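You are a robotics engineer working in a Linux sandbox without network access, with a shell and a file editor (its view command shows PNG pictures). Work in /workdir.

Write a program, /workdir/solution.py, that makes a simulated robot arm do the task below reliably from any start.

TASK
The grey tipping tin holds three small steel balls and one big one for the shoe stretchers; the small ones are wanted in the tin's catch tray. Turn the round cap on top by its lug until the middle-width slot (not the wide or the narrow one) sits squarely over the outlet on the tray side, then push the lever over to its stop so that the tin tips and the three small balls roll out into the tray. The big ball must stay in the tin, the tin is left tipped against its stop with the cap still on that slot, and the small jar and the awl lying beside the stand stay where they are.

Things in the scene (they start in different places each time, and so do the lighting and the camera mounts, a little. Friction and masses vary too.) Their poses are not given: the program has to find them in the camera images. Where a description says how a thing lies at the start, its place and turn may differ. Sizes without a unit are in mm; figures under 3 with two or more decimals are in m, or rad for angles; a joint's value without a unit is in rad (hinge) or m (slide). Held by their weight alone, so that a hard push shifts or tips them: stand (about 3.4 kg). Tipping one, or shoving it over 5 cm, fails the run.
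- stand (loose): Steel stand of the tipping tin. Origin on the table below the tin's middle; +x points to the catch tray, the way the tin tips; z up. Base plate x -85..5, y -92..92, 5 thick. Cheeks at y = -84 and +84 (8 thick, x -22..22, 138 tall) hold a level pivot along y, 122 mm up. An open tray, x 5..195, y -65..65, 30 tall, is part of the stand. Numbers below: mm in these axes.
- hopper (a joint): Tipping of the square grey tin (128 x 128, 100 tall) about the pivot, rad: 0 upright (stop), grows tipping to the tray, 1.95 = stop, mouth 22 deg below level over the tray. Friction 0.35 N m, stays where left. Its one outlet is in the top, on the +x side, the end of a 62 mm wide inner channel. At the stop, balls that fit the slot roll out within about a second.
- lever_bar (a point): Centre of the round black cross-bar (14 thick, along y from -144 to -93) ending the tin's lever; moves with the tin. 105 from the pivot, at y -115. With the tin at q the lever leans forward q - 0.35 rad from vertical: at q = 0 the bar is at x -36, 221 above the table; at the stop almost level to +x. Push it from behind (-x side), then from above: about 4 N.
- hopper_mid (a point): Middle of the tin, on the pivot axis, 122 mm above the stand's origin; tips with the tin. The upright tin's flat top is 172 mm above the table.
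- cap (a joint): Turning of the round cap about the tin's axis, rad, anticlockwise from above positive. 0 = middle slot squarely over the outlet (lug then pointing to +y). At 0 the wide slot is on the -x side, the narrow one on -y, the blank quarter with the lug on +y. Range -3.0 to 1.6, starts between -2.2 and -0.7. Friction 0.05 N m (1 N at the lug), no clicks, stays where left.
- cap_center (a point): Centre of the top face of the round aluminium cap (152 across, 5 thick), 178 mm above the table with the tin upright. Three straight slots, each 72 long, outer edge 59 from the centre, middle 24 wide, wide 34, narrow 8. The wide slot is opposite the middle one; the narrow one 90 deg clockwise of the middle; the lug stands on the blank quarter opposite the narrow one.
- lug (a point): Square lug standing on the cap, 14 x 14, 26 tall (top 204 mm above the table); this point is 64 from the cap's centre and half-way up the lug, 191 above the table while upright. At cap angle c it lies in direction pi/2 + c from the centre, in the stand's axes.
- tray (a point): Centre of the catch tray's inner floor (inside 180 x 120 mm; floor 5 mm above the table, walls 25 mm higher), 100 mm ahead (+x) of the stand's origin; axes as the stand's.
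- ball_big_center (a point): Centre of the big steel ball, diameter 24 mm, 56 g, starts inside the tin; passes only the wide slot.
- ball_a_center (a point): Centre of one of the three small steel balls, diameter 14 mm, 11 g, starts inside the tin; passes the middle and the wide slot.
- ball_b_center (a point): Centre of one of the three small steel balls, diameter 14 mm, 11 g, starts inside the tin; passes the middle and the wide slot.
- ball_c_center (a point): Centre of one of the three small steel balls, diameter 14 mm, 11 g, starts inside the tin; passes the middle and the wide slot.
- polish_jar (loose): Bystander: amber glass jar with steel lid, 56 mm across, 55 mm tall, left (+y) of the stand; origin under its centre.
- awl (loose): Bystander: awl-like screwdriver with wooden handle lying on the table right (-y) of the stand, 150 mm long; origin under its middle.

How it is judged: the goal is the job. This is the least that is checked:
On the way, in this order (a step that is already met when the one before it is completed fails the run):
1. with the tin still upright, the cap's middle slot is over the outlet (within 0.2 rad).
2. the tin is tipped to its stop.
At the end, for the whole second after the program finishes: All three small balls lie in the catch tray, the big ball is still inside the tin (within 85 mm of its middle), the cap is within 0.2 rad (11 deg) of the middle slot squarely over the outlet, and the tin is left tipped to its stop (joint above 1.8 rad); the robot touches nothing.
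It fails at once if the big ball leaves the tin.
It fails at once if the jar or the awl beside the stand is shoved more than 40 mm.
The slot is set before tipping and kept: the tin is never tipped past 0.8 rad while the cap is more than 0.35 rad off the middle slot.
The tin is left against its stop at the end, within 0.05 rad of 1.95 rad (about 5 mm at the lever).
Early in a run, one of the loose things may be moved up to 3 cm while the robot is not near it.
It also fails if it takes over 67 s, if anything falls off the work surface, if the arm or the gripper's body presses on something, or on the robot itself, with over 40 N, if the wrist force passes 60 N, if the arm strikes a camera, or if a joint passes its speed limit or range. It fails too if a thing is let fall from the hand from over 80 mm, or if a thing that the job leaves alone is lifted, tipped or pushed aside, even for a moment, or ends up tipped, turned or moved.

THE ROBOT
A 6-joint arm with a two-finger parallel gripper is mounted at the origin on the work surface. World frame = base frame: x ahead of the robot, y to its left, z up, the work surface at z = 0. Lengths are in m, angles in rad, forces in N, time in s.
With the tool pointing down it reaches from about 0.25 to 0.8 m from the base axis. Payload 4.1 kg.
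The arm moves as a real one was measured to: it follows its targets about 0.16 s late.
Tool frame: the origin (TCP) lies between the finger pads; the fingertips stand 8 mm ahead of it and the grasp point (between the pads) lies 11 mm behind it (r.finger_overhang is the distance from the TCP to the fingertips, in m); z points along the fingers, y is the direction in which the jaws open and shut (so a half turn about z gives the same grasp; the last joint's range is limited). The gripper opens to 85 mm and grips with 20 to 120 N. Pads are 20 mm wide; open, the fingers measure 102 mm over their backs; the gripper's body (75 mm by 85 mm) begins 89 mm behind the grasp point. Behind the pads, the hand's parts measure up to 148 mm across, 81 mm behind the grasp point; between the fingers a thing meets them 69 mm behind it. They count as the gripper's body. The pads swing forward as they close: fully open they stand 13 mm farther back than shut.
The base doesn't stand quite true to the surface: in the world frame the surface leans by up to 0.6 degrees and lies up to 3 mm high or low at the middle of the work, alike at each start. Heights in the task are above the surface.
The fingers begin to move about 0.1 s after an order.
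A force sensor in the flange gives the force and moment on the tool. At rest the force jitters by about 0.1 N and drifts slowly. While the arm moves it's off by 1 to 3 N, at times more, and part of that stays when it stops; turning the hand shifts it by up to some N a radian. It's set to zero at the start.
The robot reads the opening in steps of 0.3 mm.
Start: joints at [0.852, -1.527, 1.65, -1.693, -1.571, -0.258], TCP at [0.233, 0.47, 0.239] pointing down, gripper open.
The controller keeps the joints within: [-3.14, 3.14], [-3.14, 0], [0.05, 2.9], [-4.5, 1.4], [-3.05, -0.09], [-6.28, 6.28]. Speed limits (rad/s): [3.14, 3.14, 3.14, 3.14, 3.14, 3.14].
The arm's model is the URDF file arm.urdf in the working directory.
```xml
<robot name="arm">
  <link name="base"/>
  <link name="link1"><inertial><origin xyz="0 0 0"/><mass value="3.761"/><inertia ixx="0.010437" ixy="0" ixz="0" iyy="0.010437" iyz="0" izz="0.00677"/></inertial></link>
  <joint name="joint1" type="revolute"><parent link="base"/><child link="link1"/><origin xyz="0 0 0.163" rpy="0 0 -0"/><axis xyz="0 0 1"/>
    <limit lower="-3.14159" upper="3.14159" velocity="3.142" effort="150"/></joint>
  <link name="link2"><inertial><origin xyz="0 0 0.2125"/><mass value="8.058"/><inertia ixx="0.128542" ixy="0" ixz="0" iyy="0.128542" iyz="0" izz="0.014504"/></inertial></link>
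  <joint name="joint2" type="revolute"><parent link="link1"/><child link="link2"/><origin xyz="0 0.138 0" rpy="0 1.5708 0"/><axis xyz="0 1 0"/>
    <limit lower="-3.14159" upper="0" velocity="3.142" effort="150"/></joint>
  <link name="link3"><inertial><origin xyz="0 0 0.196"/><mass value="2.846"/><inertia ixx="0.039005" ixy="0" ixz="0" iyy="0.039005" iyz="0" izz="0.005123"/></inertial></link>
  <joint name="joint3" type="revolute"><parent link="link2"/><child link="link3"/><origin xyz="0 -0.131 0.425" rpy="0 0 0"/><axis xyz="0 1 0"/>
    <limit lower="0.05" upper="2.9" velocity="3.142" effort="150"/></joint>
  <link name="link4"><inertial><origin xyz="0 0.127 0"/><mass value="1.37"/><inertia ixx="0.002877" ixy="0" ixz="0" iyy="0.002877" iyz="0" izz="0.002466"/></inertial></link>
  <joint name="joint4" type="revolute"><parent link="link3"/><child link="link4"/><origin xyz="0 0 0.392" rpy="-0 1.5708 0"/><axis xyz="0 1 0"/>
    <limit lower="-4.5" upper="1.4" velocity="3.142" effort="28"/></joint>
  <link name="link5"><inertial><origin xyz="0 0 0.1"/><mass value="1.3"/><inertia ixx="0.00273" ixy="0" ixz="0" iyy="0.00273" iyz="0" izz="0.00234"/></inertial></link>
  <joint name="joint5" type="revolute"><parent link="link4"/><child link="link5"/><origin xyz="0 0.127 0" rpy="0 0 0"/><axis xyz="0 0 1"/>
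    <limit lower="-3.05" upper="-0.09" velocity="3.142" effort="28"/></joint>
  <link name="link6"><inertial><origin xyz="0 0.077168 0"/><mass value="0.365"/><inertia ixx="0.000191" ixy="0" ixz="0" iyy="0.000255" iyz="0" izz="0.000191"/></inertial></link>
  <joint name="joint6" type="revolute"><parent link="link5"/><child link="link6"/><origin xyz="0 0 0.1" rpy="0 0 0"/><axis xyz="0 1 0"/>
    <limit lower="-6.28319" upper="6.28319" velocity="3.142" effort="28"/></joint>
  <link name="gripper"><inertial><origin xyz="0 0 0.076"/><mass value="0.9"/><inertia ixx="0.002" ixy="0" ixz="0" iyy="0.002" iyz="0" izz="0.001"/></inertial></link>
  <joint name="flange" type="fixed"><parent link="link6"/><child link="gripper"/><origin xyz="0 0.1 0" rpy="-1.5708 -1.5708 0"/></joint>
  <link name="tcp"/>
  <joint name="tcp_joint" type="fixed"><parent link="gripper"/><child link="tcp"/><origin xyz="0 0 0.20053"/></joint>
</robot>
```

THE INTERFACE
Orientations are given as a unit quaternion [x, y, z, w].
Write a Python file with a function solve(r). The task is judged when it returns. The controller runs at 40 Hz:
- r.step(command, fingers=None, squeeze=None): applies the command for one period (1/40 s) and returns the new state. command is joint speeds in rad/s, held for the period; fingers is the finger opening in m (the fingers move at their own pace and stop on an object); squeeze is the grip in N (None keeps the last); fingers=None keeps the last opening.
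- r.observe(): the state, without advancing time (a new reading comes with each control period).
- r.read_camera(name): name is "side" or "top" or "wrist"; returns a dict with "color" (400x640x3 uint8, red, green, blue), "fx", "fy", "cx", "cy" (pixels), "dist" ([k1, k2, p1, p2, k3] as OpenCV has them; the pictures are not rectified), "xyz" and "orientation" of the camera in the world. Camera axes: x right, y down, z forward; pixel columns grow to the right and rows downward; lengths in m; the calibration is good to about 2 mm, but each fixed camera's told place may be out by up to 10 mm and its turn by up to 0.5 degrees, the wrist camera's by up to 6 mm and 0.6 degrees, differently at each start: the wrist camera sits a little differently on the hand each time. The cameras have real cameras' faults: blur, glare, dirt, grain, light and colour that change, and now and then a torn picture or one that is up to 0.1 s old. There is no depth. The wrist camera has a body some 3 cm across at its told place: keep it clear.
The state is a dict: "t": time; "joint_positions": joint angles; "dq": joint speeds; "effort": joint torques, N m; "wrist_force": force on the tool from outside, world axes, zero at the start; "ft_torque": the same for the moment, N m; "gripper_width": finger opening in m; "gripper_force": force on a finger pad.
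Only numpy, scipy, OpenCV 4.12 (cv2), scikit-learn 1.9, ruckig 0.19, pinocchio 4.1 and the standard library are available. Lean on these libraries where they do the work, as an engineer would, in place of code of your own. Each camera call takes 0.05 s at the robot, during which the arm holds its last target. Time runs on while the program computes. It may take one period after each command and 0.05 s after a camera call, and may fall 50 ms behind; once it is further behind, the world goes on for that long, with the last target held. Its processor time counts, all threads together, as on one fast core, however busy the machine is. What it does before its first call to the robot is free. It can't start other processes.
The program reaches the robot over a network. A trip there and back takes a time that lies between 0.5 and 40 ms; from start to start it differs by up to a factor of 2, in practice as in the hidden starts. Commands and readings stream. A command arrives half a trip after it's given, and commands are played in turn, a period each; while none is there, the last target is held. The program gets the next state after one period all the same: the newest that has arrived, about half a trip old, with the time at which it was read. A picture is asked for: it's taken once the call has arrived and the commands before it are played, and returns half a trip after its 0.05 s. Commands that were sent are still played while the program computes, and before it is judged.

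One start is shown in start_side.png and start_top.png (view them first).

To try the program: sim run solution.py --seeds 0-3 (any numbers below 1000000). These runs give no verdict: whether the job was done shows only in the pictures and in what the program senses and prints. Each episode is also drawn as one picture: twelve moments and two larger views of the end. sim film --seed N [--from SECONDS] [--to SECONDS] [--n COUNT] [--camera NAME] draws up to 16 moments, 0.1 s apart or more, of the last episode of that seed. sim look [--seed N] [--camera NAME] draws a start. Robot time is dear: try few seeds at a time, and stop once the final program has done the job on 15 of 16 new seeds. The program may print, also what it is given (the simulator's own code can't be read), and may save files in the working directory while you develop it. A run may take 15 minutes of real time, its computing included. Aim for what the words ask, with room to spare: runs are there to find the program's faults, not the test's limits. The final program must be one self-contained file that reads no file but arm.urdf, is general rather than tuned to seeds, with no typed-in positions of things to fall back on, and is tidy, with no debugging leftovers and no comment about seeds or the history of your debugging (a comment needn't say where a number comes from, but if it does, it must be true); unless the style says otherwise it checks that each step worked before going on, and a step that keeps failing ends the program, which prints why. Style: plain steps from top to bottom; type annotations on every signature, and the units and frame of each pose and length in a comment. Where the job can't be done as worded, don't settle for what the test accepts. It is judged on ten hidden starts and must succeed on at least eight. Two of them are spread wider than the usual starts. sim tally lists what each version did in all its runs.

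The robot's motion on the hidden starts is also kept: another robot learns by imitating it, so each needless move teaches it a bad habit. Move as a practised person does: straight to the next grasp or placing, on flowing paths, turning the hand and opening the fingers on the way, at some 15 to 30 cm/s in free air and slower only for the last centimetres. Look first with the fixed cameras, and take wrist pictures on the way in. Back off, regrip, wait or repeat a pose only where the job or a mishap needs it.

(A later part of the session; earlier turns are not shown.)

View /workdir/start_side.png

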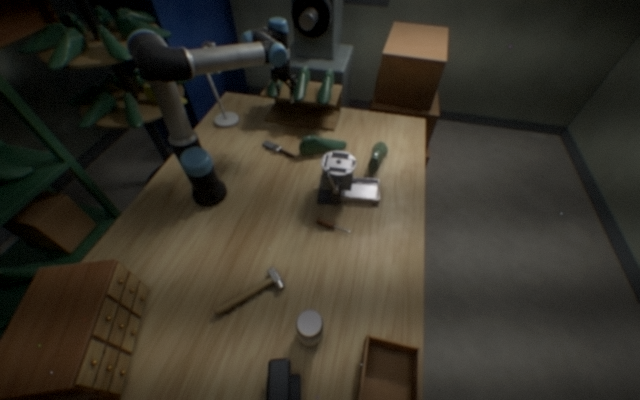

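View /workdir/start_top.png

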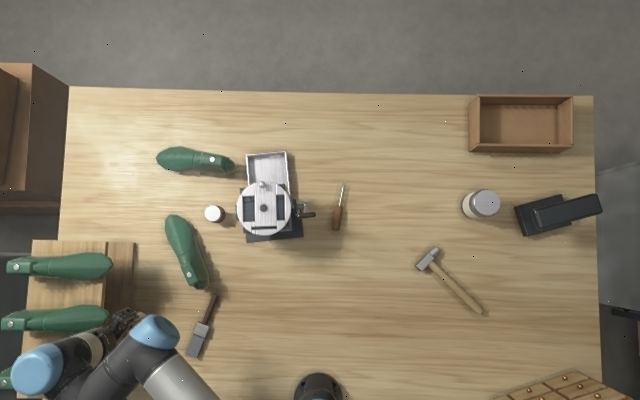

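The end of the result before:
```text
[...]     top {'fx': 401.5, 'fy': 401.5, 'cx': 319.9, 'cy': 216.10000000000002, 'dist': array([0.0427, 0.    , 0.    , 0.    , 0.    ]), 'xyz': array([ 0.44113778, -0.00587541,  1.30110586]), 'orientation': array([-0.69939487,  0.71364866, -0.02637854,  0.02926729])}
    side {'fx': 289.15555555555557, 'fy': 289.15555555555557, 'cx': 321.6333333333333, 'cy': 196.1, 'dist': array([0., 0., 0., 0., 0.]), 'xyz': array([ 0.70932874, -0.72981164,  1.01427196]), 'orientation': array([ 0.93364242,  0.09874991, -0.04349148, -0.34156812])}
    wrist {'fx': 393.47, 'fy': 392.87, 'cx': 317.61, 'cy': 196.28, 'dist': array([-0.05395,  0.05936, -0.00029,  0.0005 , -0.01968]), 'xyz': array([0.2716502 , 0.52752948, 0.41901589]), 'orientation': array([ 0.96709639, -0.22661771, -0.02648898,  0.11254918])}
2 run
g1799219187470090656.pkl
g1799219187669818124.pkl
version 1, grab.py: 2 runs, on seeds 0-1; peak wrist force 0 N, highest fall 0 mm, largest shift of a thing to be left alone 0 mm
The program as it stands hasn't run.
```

```bash
cd /workdir; cat > t.py <<'E'
import pickle,glob,cv2,numpy as np,pinocchio as pin
from scipy.spatial.transform import Rotation as R
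np.set_printoptions(precision=4,suppress=True)
m=pin.buildModelFromUrdf('arm.urdf');d=m.createData()
o=[pickle.load(open(f,'rb')) for f in sorted(glob.glob('d/g*.pkl'))]
pin.framesForwardKinematics(m,d,o[0]['s']['joint_positions']);T=d.oMf[m.getFrameId('tcp')].homogeneous;print(T)
C=np.eye(4);C[:3,:3]=R.from_quat(o[0]['wrist']['orientation']).as_matrix();C[:3,3]=o[0]['wrist']['xyz']
print(np.linalg.inv(T)@C)
a=cv2.resize(o[0]['top']['color'][150:290,230:370,::-1],None,fx=5,fy=5,interpolation=cv2.INTER_CUBIC)
b=cv2.resize(o[1]['top']['color'][160:300,190:330,::-1],None,fx=5,fy=5,interpolation=cv2.INTER_CUBIC)
cv2.imwrite('m.png',np.vstack([np.hstack([a,b]),cv2.resize(np.hstack([o[0]['side']['color'][110:250,260:400,::-1],o[1]['side']['color'][110:250,260:400,::-1]]),None,fx=5,fy=5,interpolation=cv2.INTER_CUBIC)]))
E
python3 t.py
```

View /workdir/m.png

```text
[[ 0.4447  0.8957 -0.0001  0.2334]
 [ 0.8957 -0.4447 -0.0001  0.4702]
 [-0.0001 -0.     -1.      0.2391]
 [ 0.      0.      0.      1.    ]]
[[ 0.0004 -0.9733 -0.2296  0.0683]
 [ 1.      0.0005 -0.0001  0.0087]
 [ 0.0002 -0.2296  0.9733 -0.1799]
 [ 0.      0.      0.      1.    ]]
```

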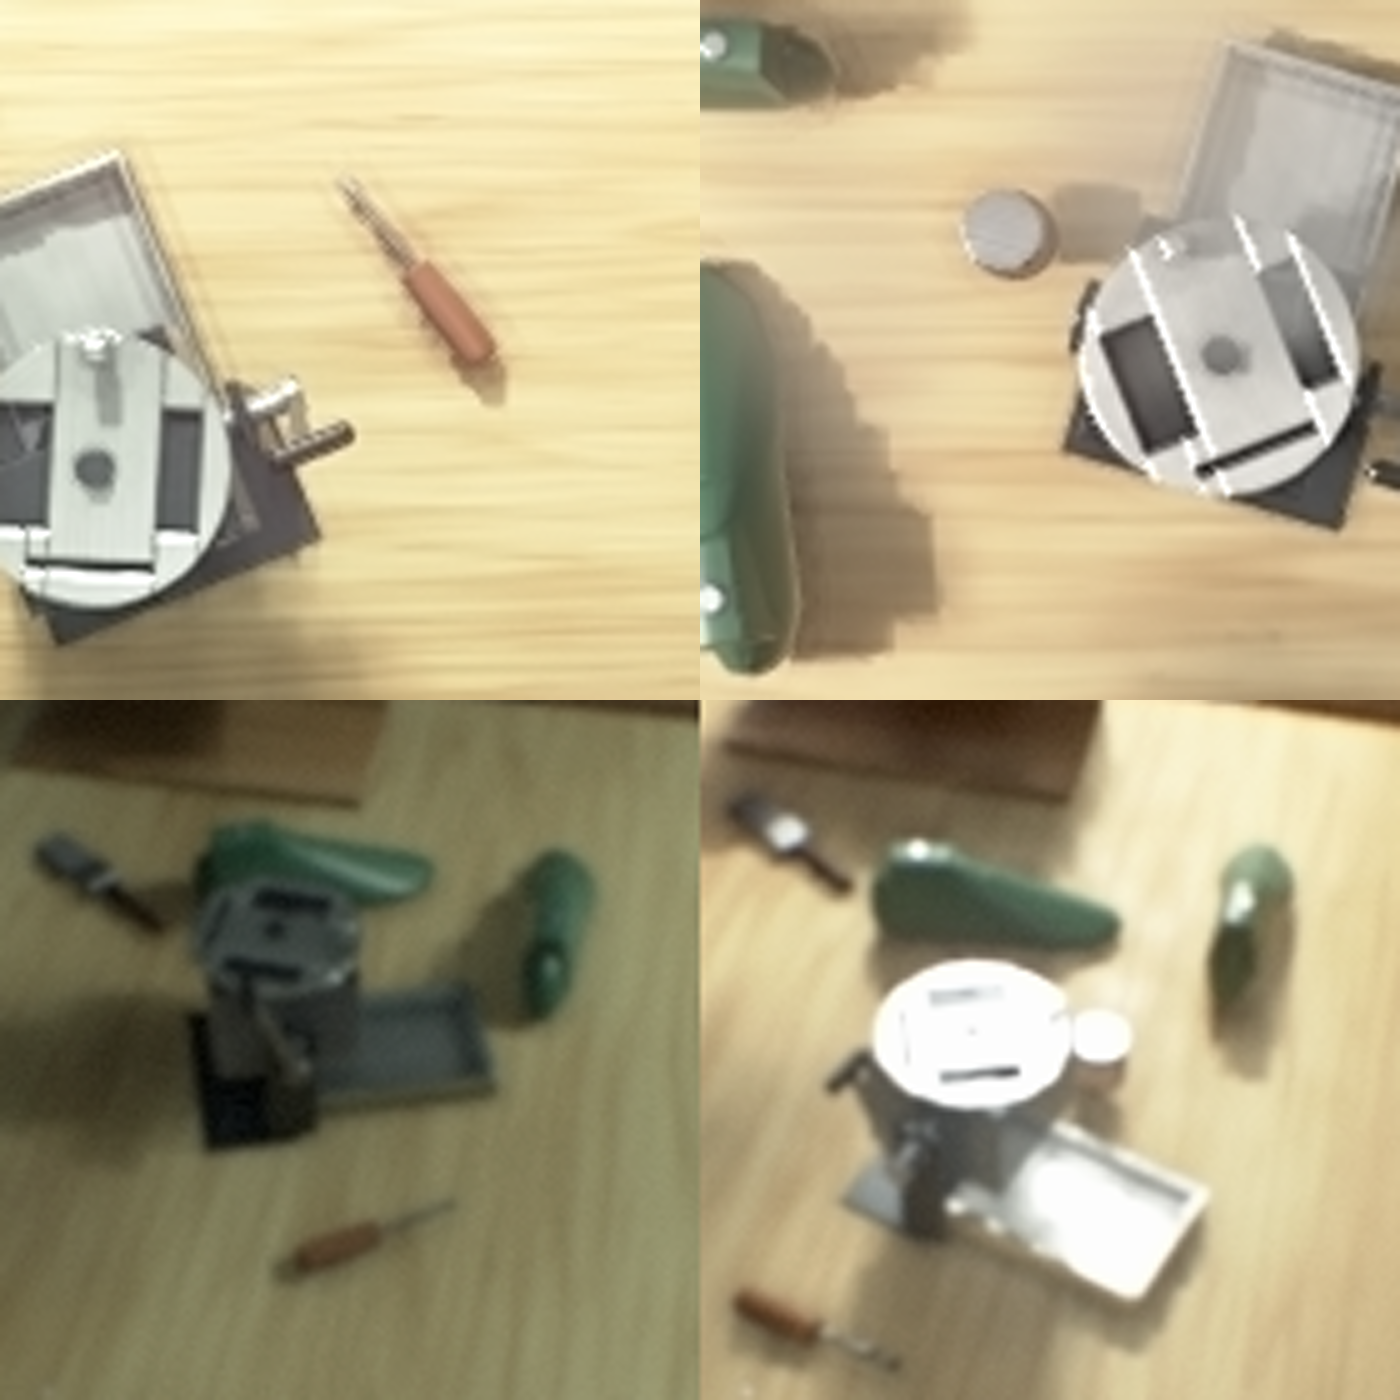

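```bash
cd /workdir; mkdir -p looks; for s in $(seq 100 139); do p=$(sim look --seed $s --camera top | awk '{print $2}'); mv $p looks/$s.png; done; ls looks | wc -l
cat > vis.py <<'E'
import cv2,numpy as np
from scipy.spatial.transform import Rotation
CAP_Z=0.178;CAP_R=0.076
SLOTS=[(0.035,0.059,-0.036,0.036),(-0.059,-0.025,-0.036,0.036),(-0.036,0.036,-0.059,-0.051)]
def rot_z(a):
    c,s=np.cos(a),np.sin(a); return np.array([[c,-s,0],[s,c,0],[0,0,1.]])
def project(pic,P):
    p=(P-pic['xyz'])@Rotation.from_quat(pic['orientation']).as_matrix()
    x,y=p[...,0]/p[...,2],p[...,1]/p[...,2]
    k1,k2,p1,p2,k3=pic['dist']; r2=x*x+y*y
    g=1+r2*(k1+r2*(k2+r2*k3))
    return np.stack([pic['fx']*(x*g+2*p1*x*y+p2*(r2+2*x*x))+pic['cx'],pic['fy']*(y*g+p1*(r2+2*y*y)+2*p2*x*y)+pic['cy']],-1)
def sample(im,uv):
    uv=uv.astype(np.float32)
    return cv2.remap(im,uv[...,0],uv[...,1],cv2.INTER_LINEAR,borderMode=cv2.BORDER_REPLICATE)
CELL=0.004
def cap_template(a):
    g=(np.arange(41*4)-81.5)*CELL/4
    X,Y=np.meshgrid(g,g,indexing='ij')
    x,y=X*np.cos(a)+Y*np.sin(a),-X*np.sin(a)+Y*np.cos(a)
    r=np.hypot(x,y); disc=r<CAP_R-0.002
    t=np.ones_like(x); t[r<0.01]=0.2
    for x0,x1,y0,y1 in SLOTS: t[(x>x0)&(x<x1)&(y>y0)&(y<y1)]=0
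    t=(t-t[disc].mean())*disc
    t=cv2.resize(t,(41,41),interpolation=cv2.INTER_AREA).astype(np.float32)
    return t/np.linalg.norm(t), cv2.resize(disc.astype(np.float32),(41,41),interpolation=cv2.INTER_AREA)
ANG=np.arange(48)*2*np.pi/48
TEMP=[cap_template(a)[0] for a in ANG]; DISC=cap_template(0)[1]
def find_cap(pic,c,half):
    gx=c[0]+np.arange(-half[0],half[0],CELL); gy=c[1]+np.arange(-half[1],half[1],CELL)
    X,Y=np.meshgrid(gx,gy,indexing='ij')
    grey=cv2.GaussianBlur(pic['color'].min(2).astype(np.float32),(0,0),0.7)
    im=sample(grey,project(pic,np.stack([X,Y,np.full_like(X,CAP_Z)],-1)))
    n=DISC.sum()
    m=cv2.matchTemplate(im,DISC,cv2.TM_CCORR); v=cv2.matchTemplate(im*im,DISC,cv2.TM_CCORR)-m*m/n
    S=np.array([cv2.matchTemplate(im,t,cv2.TM_CCORR) for t in TEMP])/np.sqrt(np.maximum(v,0)+n*25)
    k,i,j=np.unravel_index(S.argmax(),S.shape)
    B=S.max(0); B2=B.copy(); B2[max(i-10,0):i+10,max(j-10,0):j+10]=0
    return np.array([gx[i+20],gy[j+20],0]),ANG[k],S.max(),B2.max(),S[(k+24)%48].max()
E
cat > t.py <<'E'
from vis import *
import glob,time
ims=[]
for f in sorted(glob.glob('looks/*.png')):
    pic={'fx': 401.5, 'fy': 401.5, 'cx': 319.9, 'cy': 216.1, 'dist': np.array([0.0427,0,0,0,0]), 'xyz': np.array([0.45,-0.01,1.29]), 'orientation': np.array([-0.701,0.712,-0.0255,0.026]),'color':cv2.imread(f)[...,::-1].copy()}
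    t=time.process_time();c,a,s,s2,s3=find_cap(pic,(0.55,0),(0.35,0.5));print(f,c.round(3),round(a,2),'%.2f %.2f %.2f'%(s,s2,s3),round(time.process_time()-t,3))
    im=pic['color'][...,::-1].copy(); u=project(pic,c+[0,0,CAP_Z]).astype(int); l=project(pic,c+rot_z(a)@[0,0.064,0.2]).astype(int)
    cv2.circle(im,tuple(map(int,l)),2,(0,0,255),-1)
    ims.append(cv2.resize(im[u[1]-80:u[1]+50,u[0]-65:u[0]+65],None,fx=1.5,fy=1.5))
cv2.imwrite('m.png',np.vstack([np.hstack(ims[i:i+8]) for i in range(0,40,8)]))
E
python3 t.py
```

View /workdir/m.png

```text
40
looks/100.png [0.584 0.072 0.   ] 5.37 0.83 0.49 0.60 0.032
looks/101.png [ 0.608 -0.008  0.   ] 4.71 0.86 0.51 0.67 0.03
looks/102.png [0.492 0.076 0.   ] 5.37 0.89 0.54 0.63 0.031
looks/103.png [ 0.476 -0.152  0.   ] 4.71 0.92 0.52 0.68 0.031
looks/104.png [0.544 0.016 0.   ] 4.45 0.92 0.50 0.65 0.03
looks/105.png [0.608 0.124 0.   ] 4.84 0.89 0.58 0.66 0.029
looks/106.png [ 0.464 -0.124  0.   ] 5.24 0.89 0.56 0.64 0.03
looks/107.png [0.508 0.016 0.   ] 4.71 0.92 0.47 0.64 0.027
looks/108.png [ 0.528 -0.064  0.   ] 4.45 0.92 0.53 0.66 0.027
looks/109.png [0.484 0.148 0.   ] 5.37 0.90 0.47 0.70 0.028
looks/110.png [0.58  0.108 0.   ] 4.71 0.87 0.51 0.64 0.029
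looks/111.png [0.46  0.008 0.   ] 4.71 0.78 0.51 0.60 0.029
looks/112.png [0.596 0.06  0.   ] 4.06 0.94 0.63 0.68 0.029
looks/113.png [ 0.516 -0.188  0.   ] 5.5 0.88 0.47 0.65 0.03
looks/114.png [ 0.548 -0.024  0.   ] 5.5 0.89 0.47 0.67 0.029
looks/115.png [ 0.476 -0.06   0.   ] 5.37 0.88 0.54 0.66 0.029
looks/116.png [0.604 0.12  0.   ] 5.89 0.94 0.51 0.66 0.027
looks/117.png [ 0.588 -0.128  0.   ] 4.97 0.83 0.56 0.60 0.027
looks/118.png [0.484 0.208 0.   ] 4.71 0.87 0.50 0.64 0.027
looks/119.png [ 0.58  -0.044  0.   ] 4.06 0.93 0.52 0.69 0.028
looks/120.png [ 0.552 -0.128  0.   ] 4.97 0.88 0.53 0.64 0.028
looks/121.png [ 0.476 -0.068  0.   ] 5.24 0.91 0.51 0.61 0.027
looks/122.png [0.6   0.028 0.   ] 4.32 0.92 0.53 0.64 0.027
looks/123.png [ 0.56  -0.084  0.   ] 5.24 0.83 0.47 0.60 0.026
looks/124.png [0.536 0.164 0.   ] 5.24 0.90 0.56 0.63 0.027
looks/125.png [0.576 0.096 0.   ] 4.32 0.86 0.51 0.64 0.028
looks/126.png [0.512 0.132 0.   ] 4.58 0.87 0.53 0.62 0.027
looks/127.png [ 0.528 -0.008  0.   ] 5.24 0.86 0.49 0.56 0.029
looks/128.png [0.612 0.064 0.   ] 5.5 0.86 0.53 0.66 0.029
looks/129.png [ 0.452 -0.108  0.   ] 5.63 0.88 0.55 0.67 0.03
looks/130.png [ 0.46  -0.144  0.   ] 4.71 0.85 0.54 0.63 0.028
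looks/131.png [0.548 0.008 0.   ] 5.24 0.91 0.51 0.63 0.028
looks/132.png [0.536 0.056 0.   ] 5.5 0.89 0.50 0.61 0.029
looks/133.png [ 0.548 -0.064  0.   ] 5.37 0.82 0.51 0.55 0.028
looks/134.png [ 0.484 -0.028  0.   ] 4.71 0.92 0.46 0.66 0.028
looks/135.png [ 0.46  -0.124  0.   ] 5.89 0.87 0.48 0.66 0.028
looks/136.png [ 0.564 -0.068  0.   ] 5.11 0.94 0.47 0.70 0.029
looks/137.png [ 0.6   -0.156  0.   ] 5.24 0.94 0.54 0.66 0.028
looks/138.png [ 0.484 -0.012  0.   ] 4.84 0.90 0.48 0.63 0.029
looks/139.png [ 0.552 -0.012  0.   ] 4.71 0.82 0.51 0.61 0.029
```

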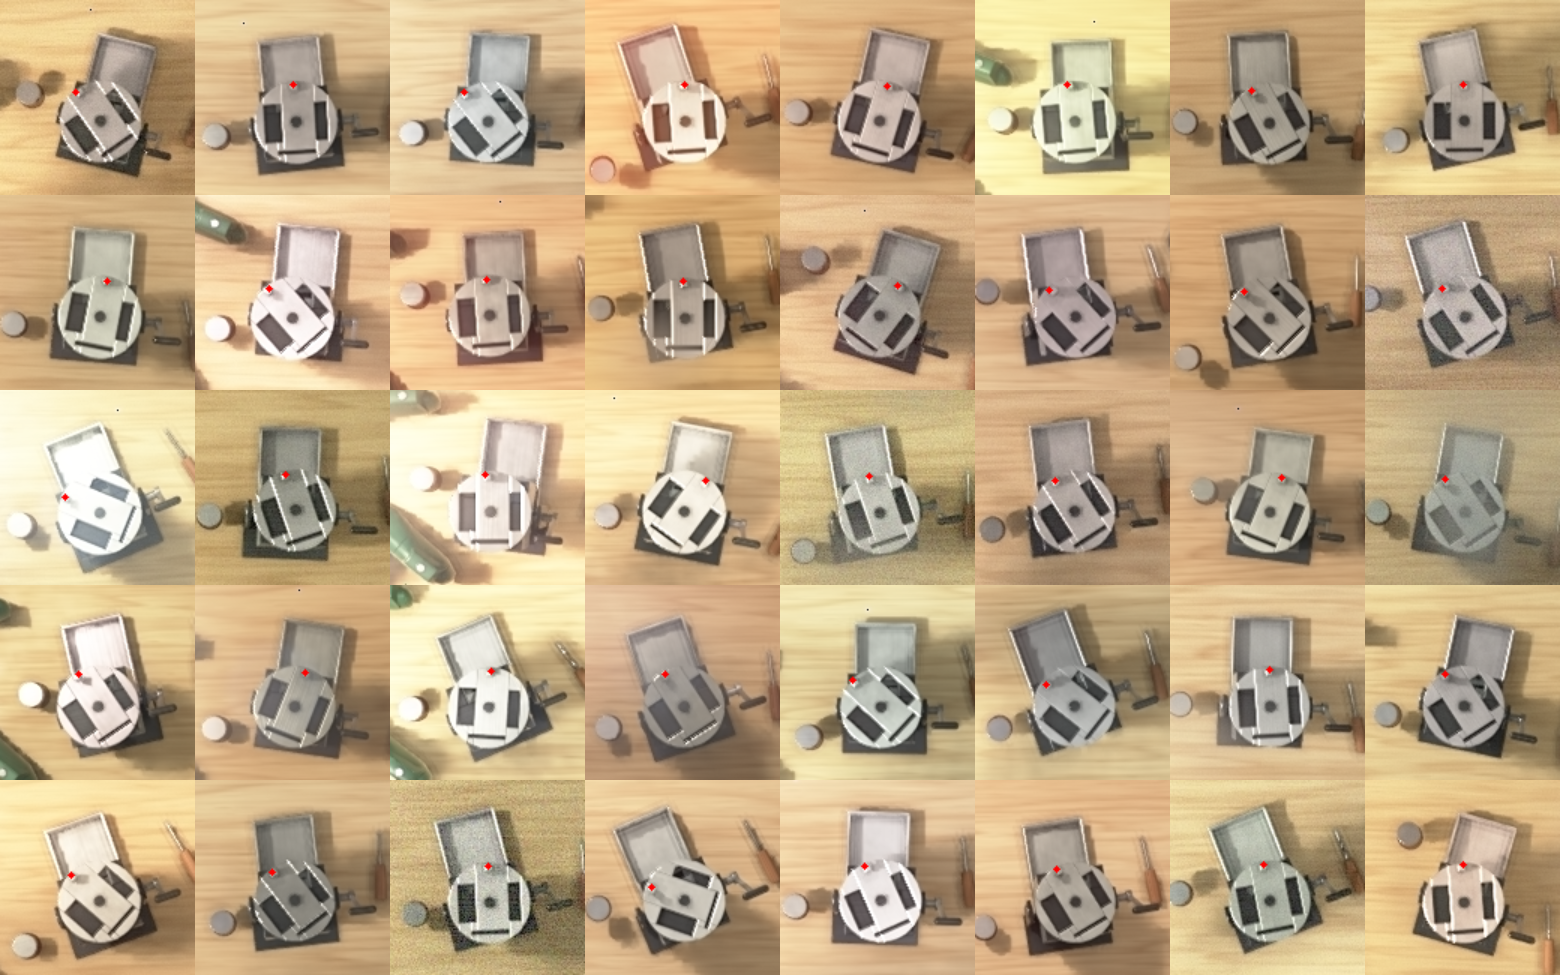

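```bash
cd /workdir; cat vis.py > ex.py; cat >> ex.py <<'E'
import pinocchio as pin,pickle,time
M=pin.buildModelFromUrdf('arm.urdf');D=M.createData();F=M.getFrameId('tcp');DT=0.025
def fk(q):
    pin.framesForwardKinematics(M,D,q);return D.oMf[F].copy()
def ik(q,p):
    Rg=rot_z(p[3])@np.diag([1,-1,-1.])
    for _ in range(3):
        T=fk(q);e=np.r_[p[:3]-T.translation,pin.log3(Rg@T.rotation.T)]
        q=q+np.linalg.solve(pin.computeFrameJacobian(M,D,q,F,pin.LOCAL_WORLD_ALIGNED),e)
    return q
def solve(r):
    s=r.observe();q=s['joint_positions'].copy();T=fk(q);p=np.r_[T.translation,np.arctan2(T.rotation[1,0],T.rotation[0,0])]
    out=[];log=[]
    def snap(n='wrist'):
        c=r.read_camera(n);c['s']=r.observe();c['q']=q;out.append(c);return c
    def go(g,T,f=None):
        nonlocal q,p
        n=int(T/DT)
        for i in list(range(1,n+1))+[n]*14:
            u=i/n;q2=ik(q,p+(g-p)*(3*u*u-2*u**3));s=r.step((q2-q)/DT,fingers=f);q=q2;log.append((q,s))
        p=g;print((s['joint_positions']-q).round(5),s['gripper_width'],s['wrist_force'].round(1))
    c,a,*_=find_cap(snap('top'),(0.55,0),(0.35,0.5))
    lug=c+rot_z(a)@[0,0.064,0];yaw=(a+np.pi/2+np.pi)%(2*np.pi)-np.pi
    go(np.r_[lug[:2],0.33,yaw],2.2);snap()
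    go(np.r_[lug[:2],0.27,yaw],.6);snap()
    go(np.r_[lug[:2],0.25,yaw],.6,0.04);snap()
    go(np.r_[lug[:2],0.25,yaw],.3,0.016);snap()
    go(np.r_[c[0],c[1]+.064,0.27,np.pi/2],1,0.04);snap()
    go(np.r_[c[0]-.06,c[1]-.12,0.28,np.pi/2],1,0.0);snap()
    pickle.dump((out,log,c,a),open('d/ex_%.3f.pkl'%c[0],'wb'))
E
sim run ex.py --seeds 0-1; ls d
cat > t.py <<'E'
import pickle,glob,cv2,numpy as np
for k,f in enumerate(sorted(glob.glob('d/ex*'))):
    o=pickle.load(open(f,'rb'))[0]
    ims=[c['color'][...,::-1] for c in o[1:]]
    cv2.imwrite(f'm{k}.png',np.vstack([np.hstack(ims[i:i+2]) for i in (0,2,4)]))
E
python3 t.py
```

View /workdir/m0.png

View /workdir/m1.png

```text
seed 0: ran (9.4 s)
  peaks (forces smoothed over 0.04 s; joint_speed as a share of its limit): {'wrist_N': 1.07, 'joint_speed': 0.51}
  printed:
    [ 1.7e-04 -1.1e-04  1.8e-04 -1.2e-04 -2.0e-05  3.0e-05] 0.085362 [ 3.9 -2.2 -0.5]
    [ 4.0e-05  8.0e-05 -5.0e-04  5.1e-04 -3.0e-05  4.0e-05] 0.085362 [ 3.4 -2.2  0.2]
    [ 5.0e-05  1.0e-05 -1.7e-04  1.5e-04  1.0e-05  7.0e-05] 0.039904999999999996 [ 4.1 -2.3 -0.4]
    [ 0.0e+00 -2.0e-05 -7.0e-05  3.0e-05 -1.0e-05  1.3e-04] 0.015962 [ 3.7 -2.5 -0.3]
    [-8.00e-05  1.00e-04 -1.20e-04 -4.00e-05 -2.00e-05  1.47e-03] 0.039904999999999996 [-3.2 -0.1 -0. ]
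    [ 4.6e-04  1.1e-04 -1.0e-04 -7.0e-05 -1.0e-05  6.5e-04] 0.0 [-3.2  0.5 -0.2]
seed 1: ran (9.39 s)
  peaks (forces smoothed over 0.04 s; joint_speed as a share of its limit): {'wrist_N': 1.06, 'joint_speed': 0.66}
  printed:
    [ 9.0e-05 -1.5e-04  1.5e-04 -7.0e-05  3.0e-05 -1.8e-04] 0.085362 [-5.2  0.4 -0.6]
    [ 1.0e-05  2.0e-05 -4.8e-04  5.2e-04 -3.0e-05 -6.0e-05] 0.085362 [-4.5  0.4 -0.1]
    [-3.0e-05  0.0e+00 -1.2e-04  1.5e-04  4.0e-05 -2.0e-05] 0.039904999999999996 [-5.2 -0.  -0.2]
    [-1.e-05 -5.e-05 -0.e+00 -2.e-05 -1.e-05  0.e+00] 0.015962 [-5.3 -0.   0.1]
    [-1.20e-04  5.00e-05 -2.00e-05 -1.00e-05 -5.00e-05  1.72e-03] 0.039904999999999996 [ 2.5  2.  -0.1]
    [ 5.0e-04  1.9e-04 -1.7e-04 -8.0e-05 -2.0e-05  6.0e-04] 0.0 [1.9 1.5 0.3]
seed 0 drawn, picture: /workdir/pics/film_4_0.png
seed 1 drawn, picture: /workdir/pics/film_4_1.png
2 run
ex_0.460.pkl
ex_0.500.pkl
g1799219187470090656.pkl
g1799219187669818124.pkl
```

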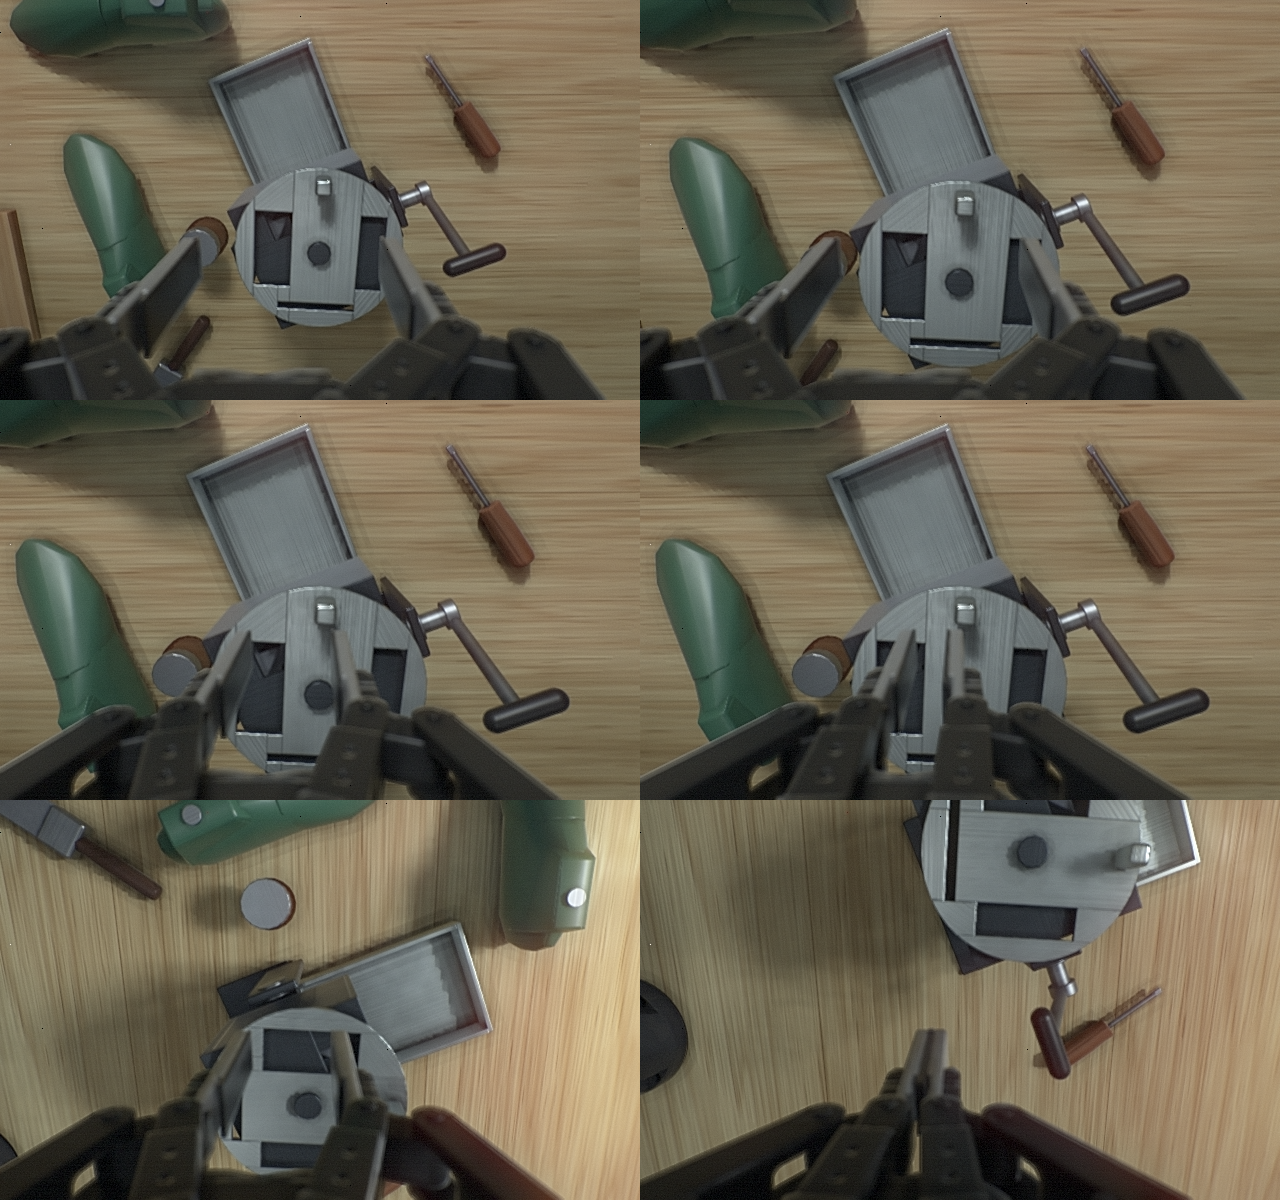

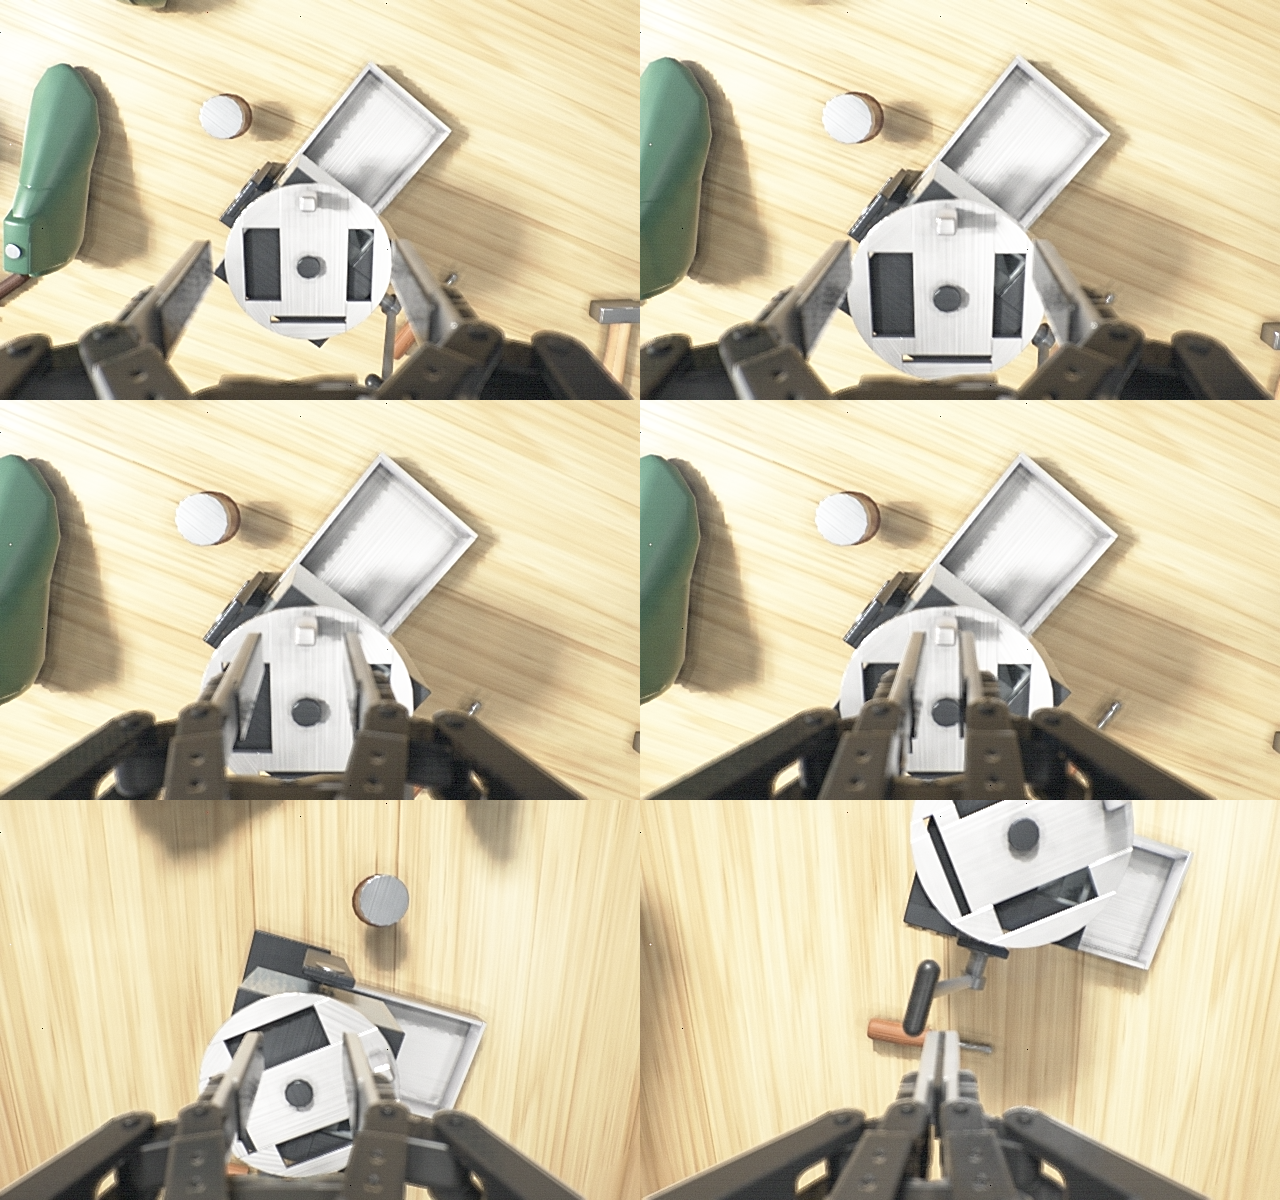

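```bash
cd /workdir; mkdir -p wl; for s in $(seq 100 129); do p=$(sim look --seed $s --camera wrist | awk '{print $2}'); mv $p wl/$s.png; done
cat > t.py <<'E'
import glob,cv2,numpy as np,pickle
ims=[cv2.resize(cv2.imread(f)[210:400,90:510],None,fx=1.25,fy=1.25) for f in sorted(glob.glob('wl/*'))[:18]]
cv2.imwrite('m.png',np.vstack([np.hstack(ims[i:i+3]) for i in range(0,18,3)]))
o=[pickle.load(open(f,'rb')) for f in sorted(glob.glob('d/ex*'))]
cv2.imwrite('m0.png',np.vstack([cv2.resize(k[0][1]['color'][215:385,90:490,::-1],None,fx=4,fy=4,interpolation=cv2.INTER_CUBIC) for k in o]))
log=o[0][1]
qt=np.array([l[0] for l in log[:102]]);qm=np.array([l[1]['joint_positions'] for l in log[:102]]);t=np.array([l[1]['t'] for l in log[:102]])
for i in list(range(0,14))+[40]+list(range(84,102)):print(i,round(t[i],3),(qt[i,0]-qt[0,0]).round(5),(qm[i,0]-qt[0,0]).round(5),log[i][1]['wrist_force'].round(2))
E
python3 t.py
```

View /workdir/m.png

View /workdir/m0.png

```text
0 0.075 0.0 0.0003 [ 0.15  0.02 -0.07]
1 0.1 -0.00089 0.0003 [ 0.21 -0.02  0.04]
2 0.125 -0.00236 0.00018 [-0.09  0.38 -0.03]
3 0.15 -0.0044 2e-05 [-0.19  0.25 -0.02]
4 0.175 -0.00699 -0.00024 [-0.2   0.54 -0.05]
5 0.2 -0.01012 -0.00095 [-0.2   0.26 -0.43]
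6 0.225 -0.01378 -0.00186 [-0.3   0.2  -0.43]
7 0.25 -0.01795 -0.00322 [-0.45  0.7  -0.74]
8 0.275 -0.02263 -0.00502 [-0.02  1.18 -0.49]
9 0.3 -0.0278 -0.0073 [-0.41  1.15  0.  ]
10 0.325 -0.03345 -0.01002 [0.01 1.15 0.22]
11 0.35 -0.03956 -0.01327 [-0.22  1.    0.07]
12 0.375 -0.04613 -0.01696 [-1.04  0.59 -0.94]
13 0.4 -0.05315 -0.02117 [-0.29  0.74  0.47]
40 1.075 -0.35624 -0.27913 [-2.38  0.58  0.23]
84 2.175 -0.72634 -0.7098 [-3.87  0.38 -0.44]
85 2.2 -0.72739 -0.71317 [-3.76 -0.29 -0.67]
86 2.225 -0.72803 -0.71616 [-3.25  0.43  0.29]
87 2.25 -0.72824 -0.71872 [-3.64  0.34 -0.05]
88 2.275 -0.72824 -0.72089 [-4.05 -0.13  0.47]
89 2.3 -0.72824 -0.72275 [-4.24  0.16 -0.  ]
90 2.325 -0.72824 -0.72413 [-4.8  -0.27 -0.02]
91 2.35 -0.72824 -0.72527 [-4.31  0.03 -0.22]
92 2.375 -0.72824 -0.72609 [-4.53  0.27 -0.12]
93 2.4 -0.72824 -0.72666 [-4.66  0.19  0.08]
94 2.425 -0.72824 -0.72709 [-4.63  0.24 -0.19]
95 2.45 -0.72824 -0.72739 [-4.8   0.42 -0.11]
96 2.475 -0.72824 -0.72769 [-4.79  0.15 -0.32]
97 2.5 -0.72824 -0.72779 [-5.06  0.39 -0.27]
98 2.525 -0.72824 -0.72795 [-5.04  0.43 -0.36]
99 2.55 -0.72824 -0.72803 [-5.17  0.42 -0.32]
100 2.575 -0.72824 -0.72809 [-5.11  0.48 -0.29]
101 2.6 -0.72824 -0.72815 [-5.16  0.36 -0.62]
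```

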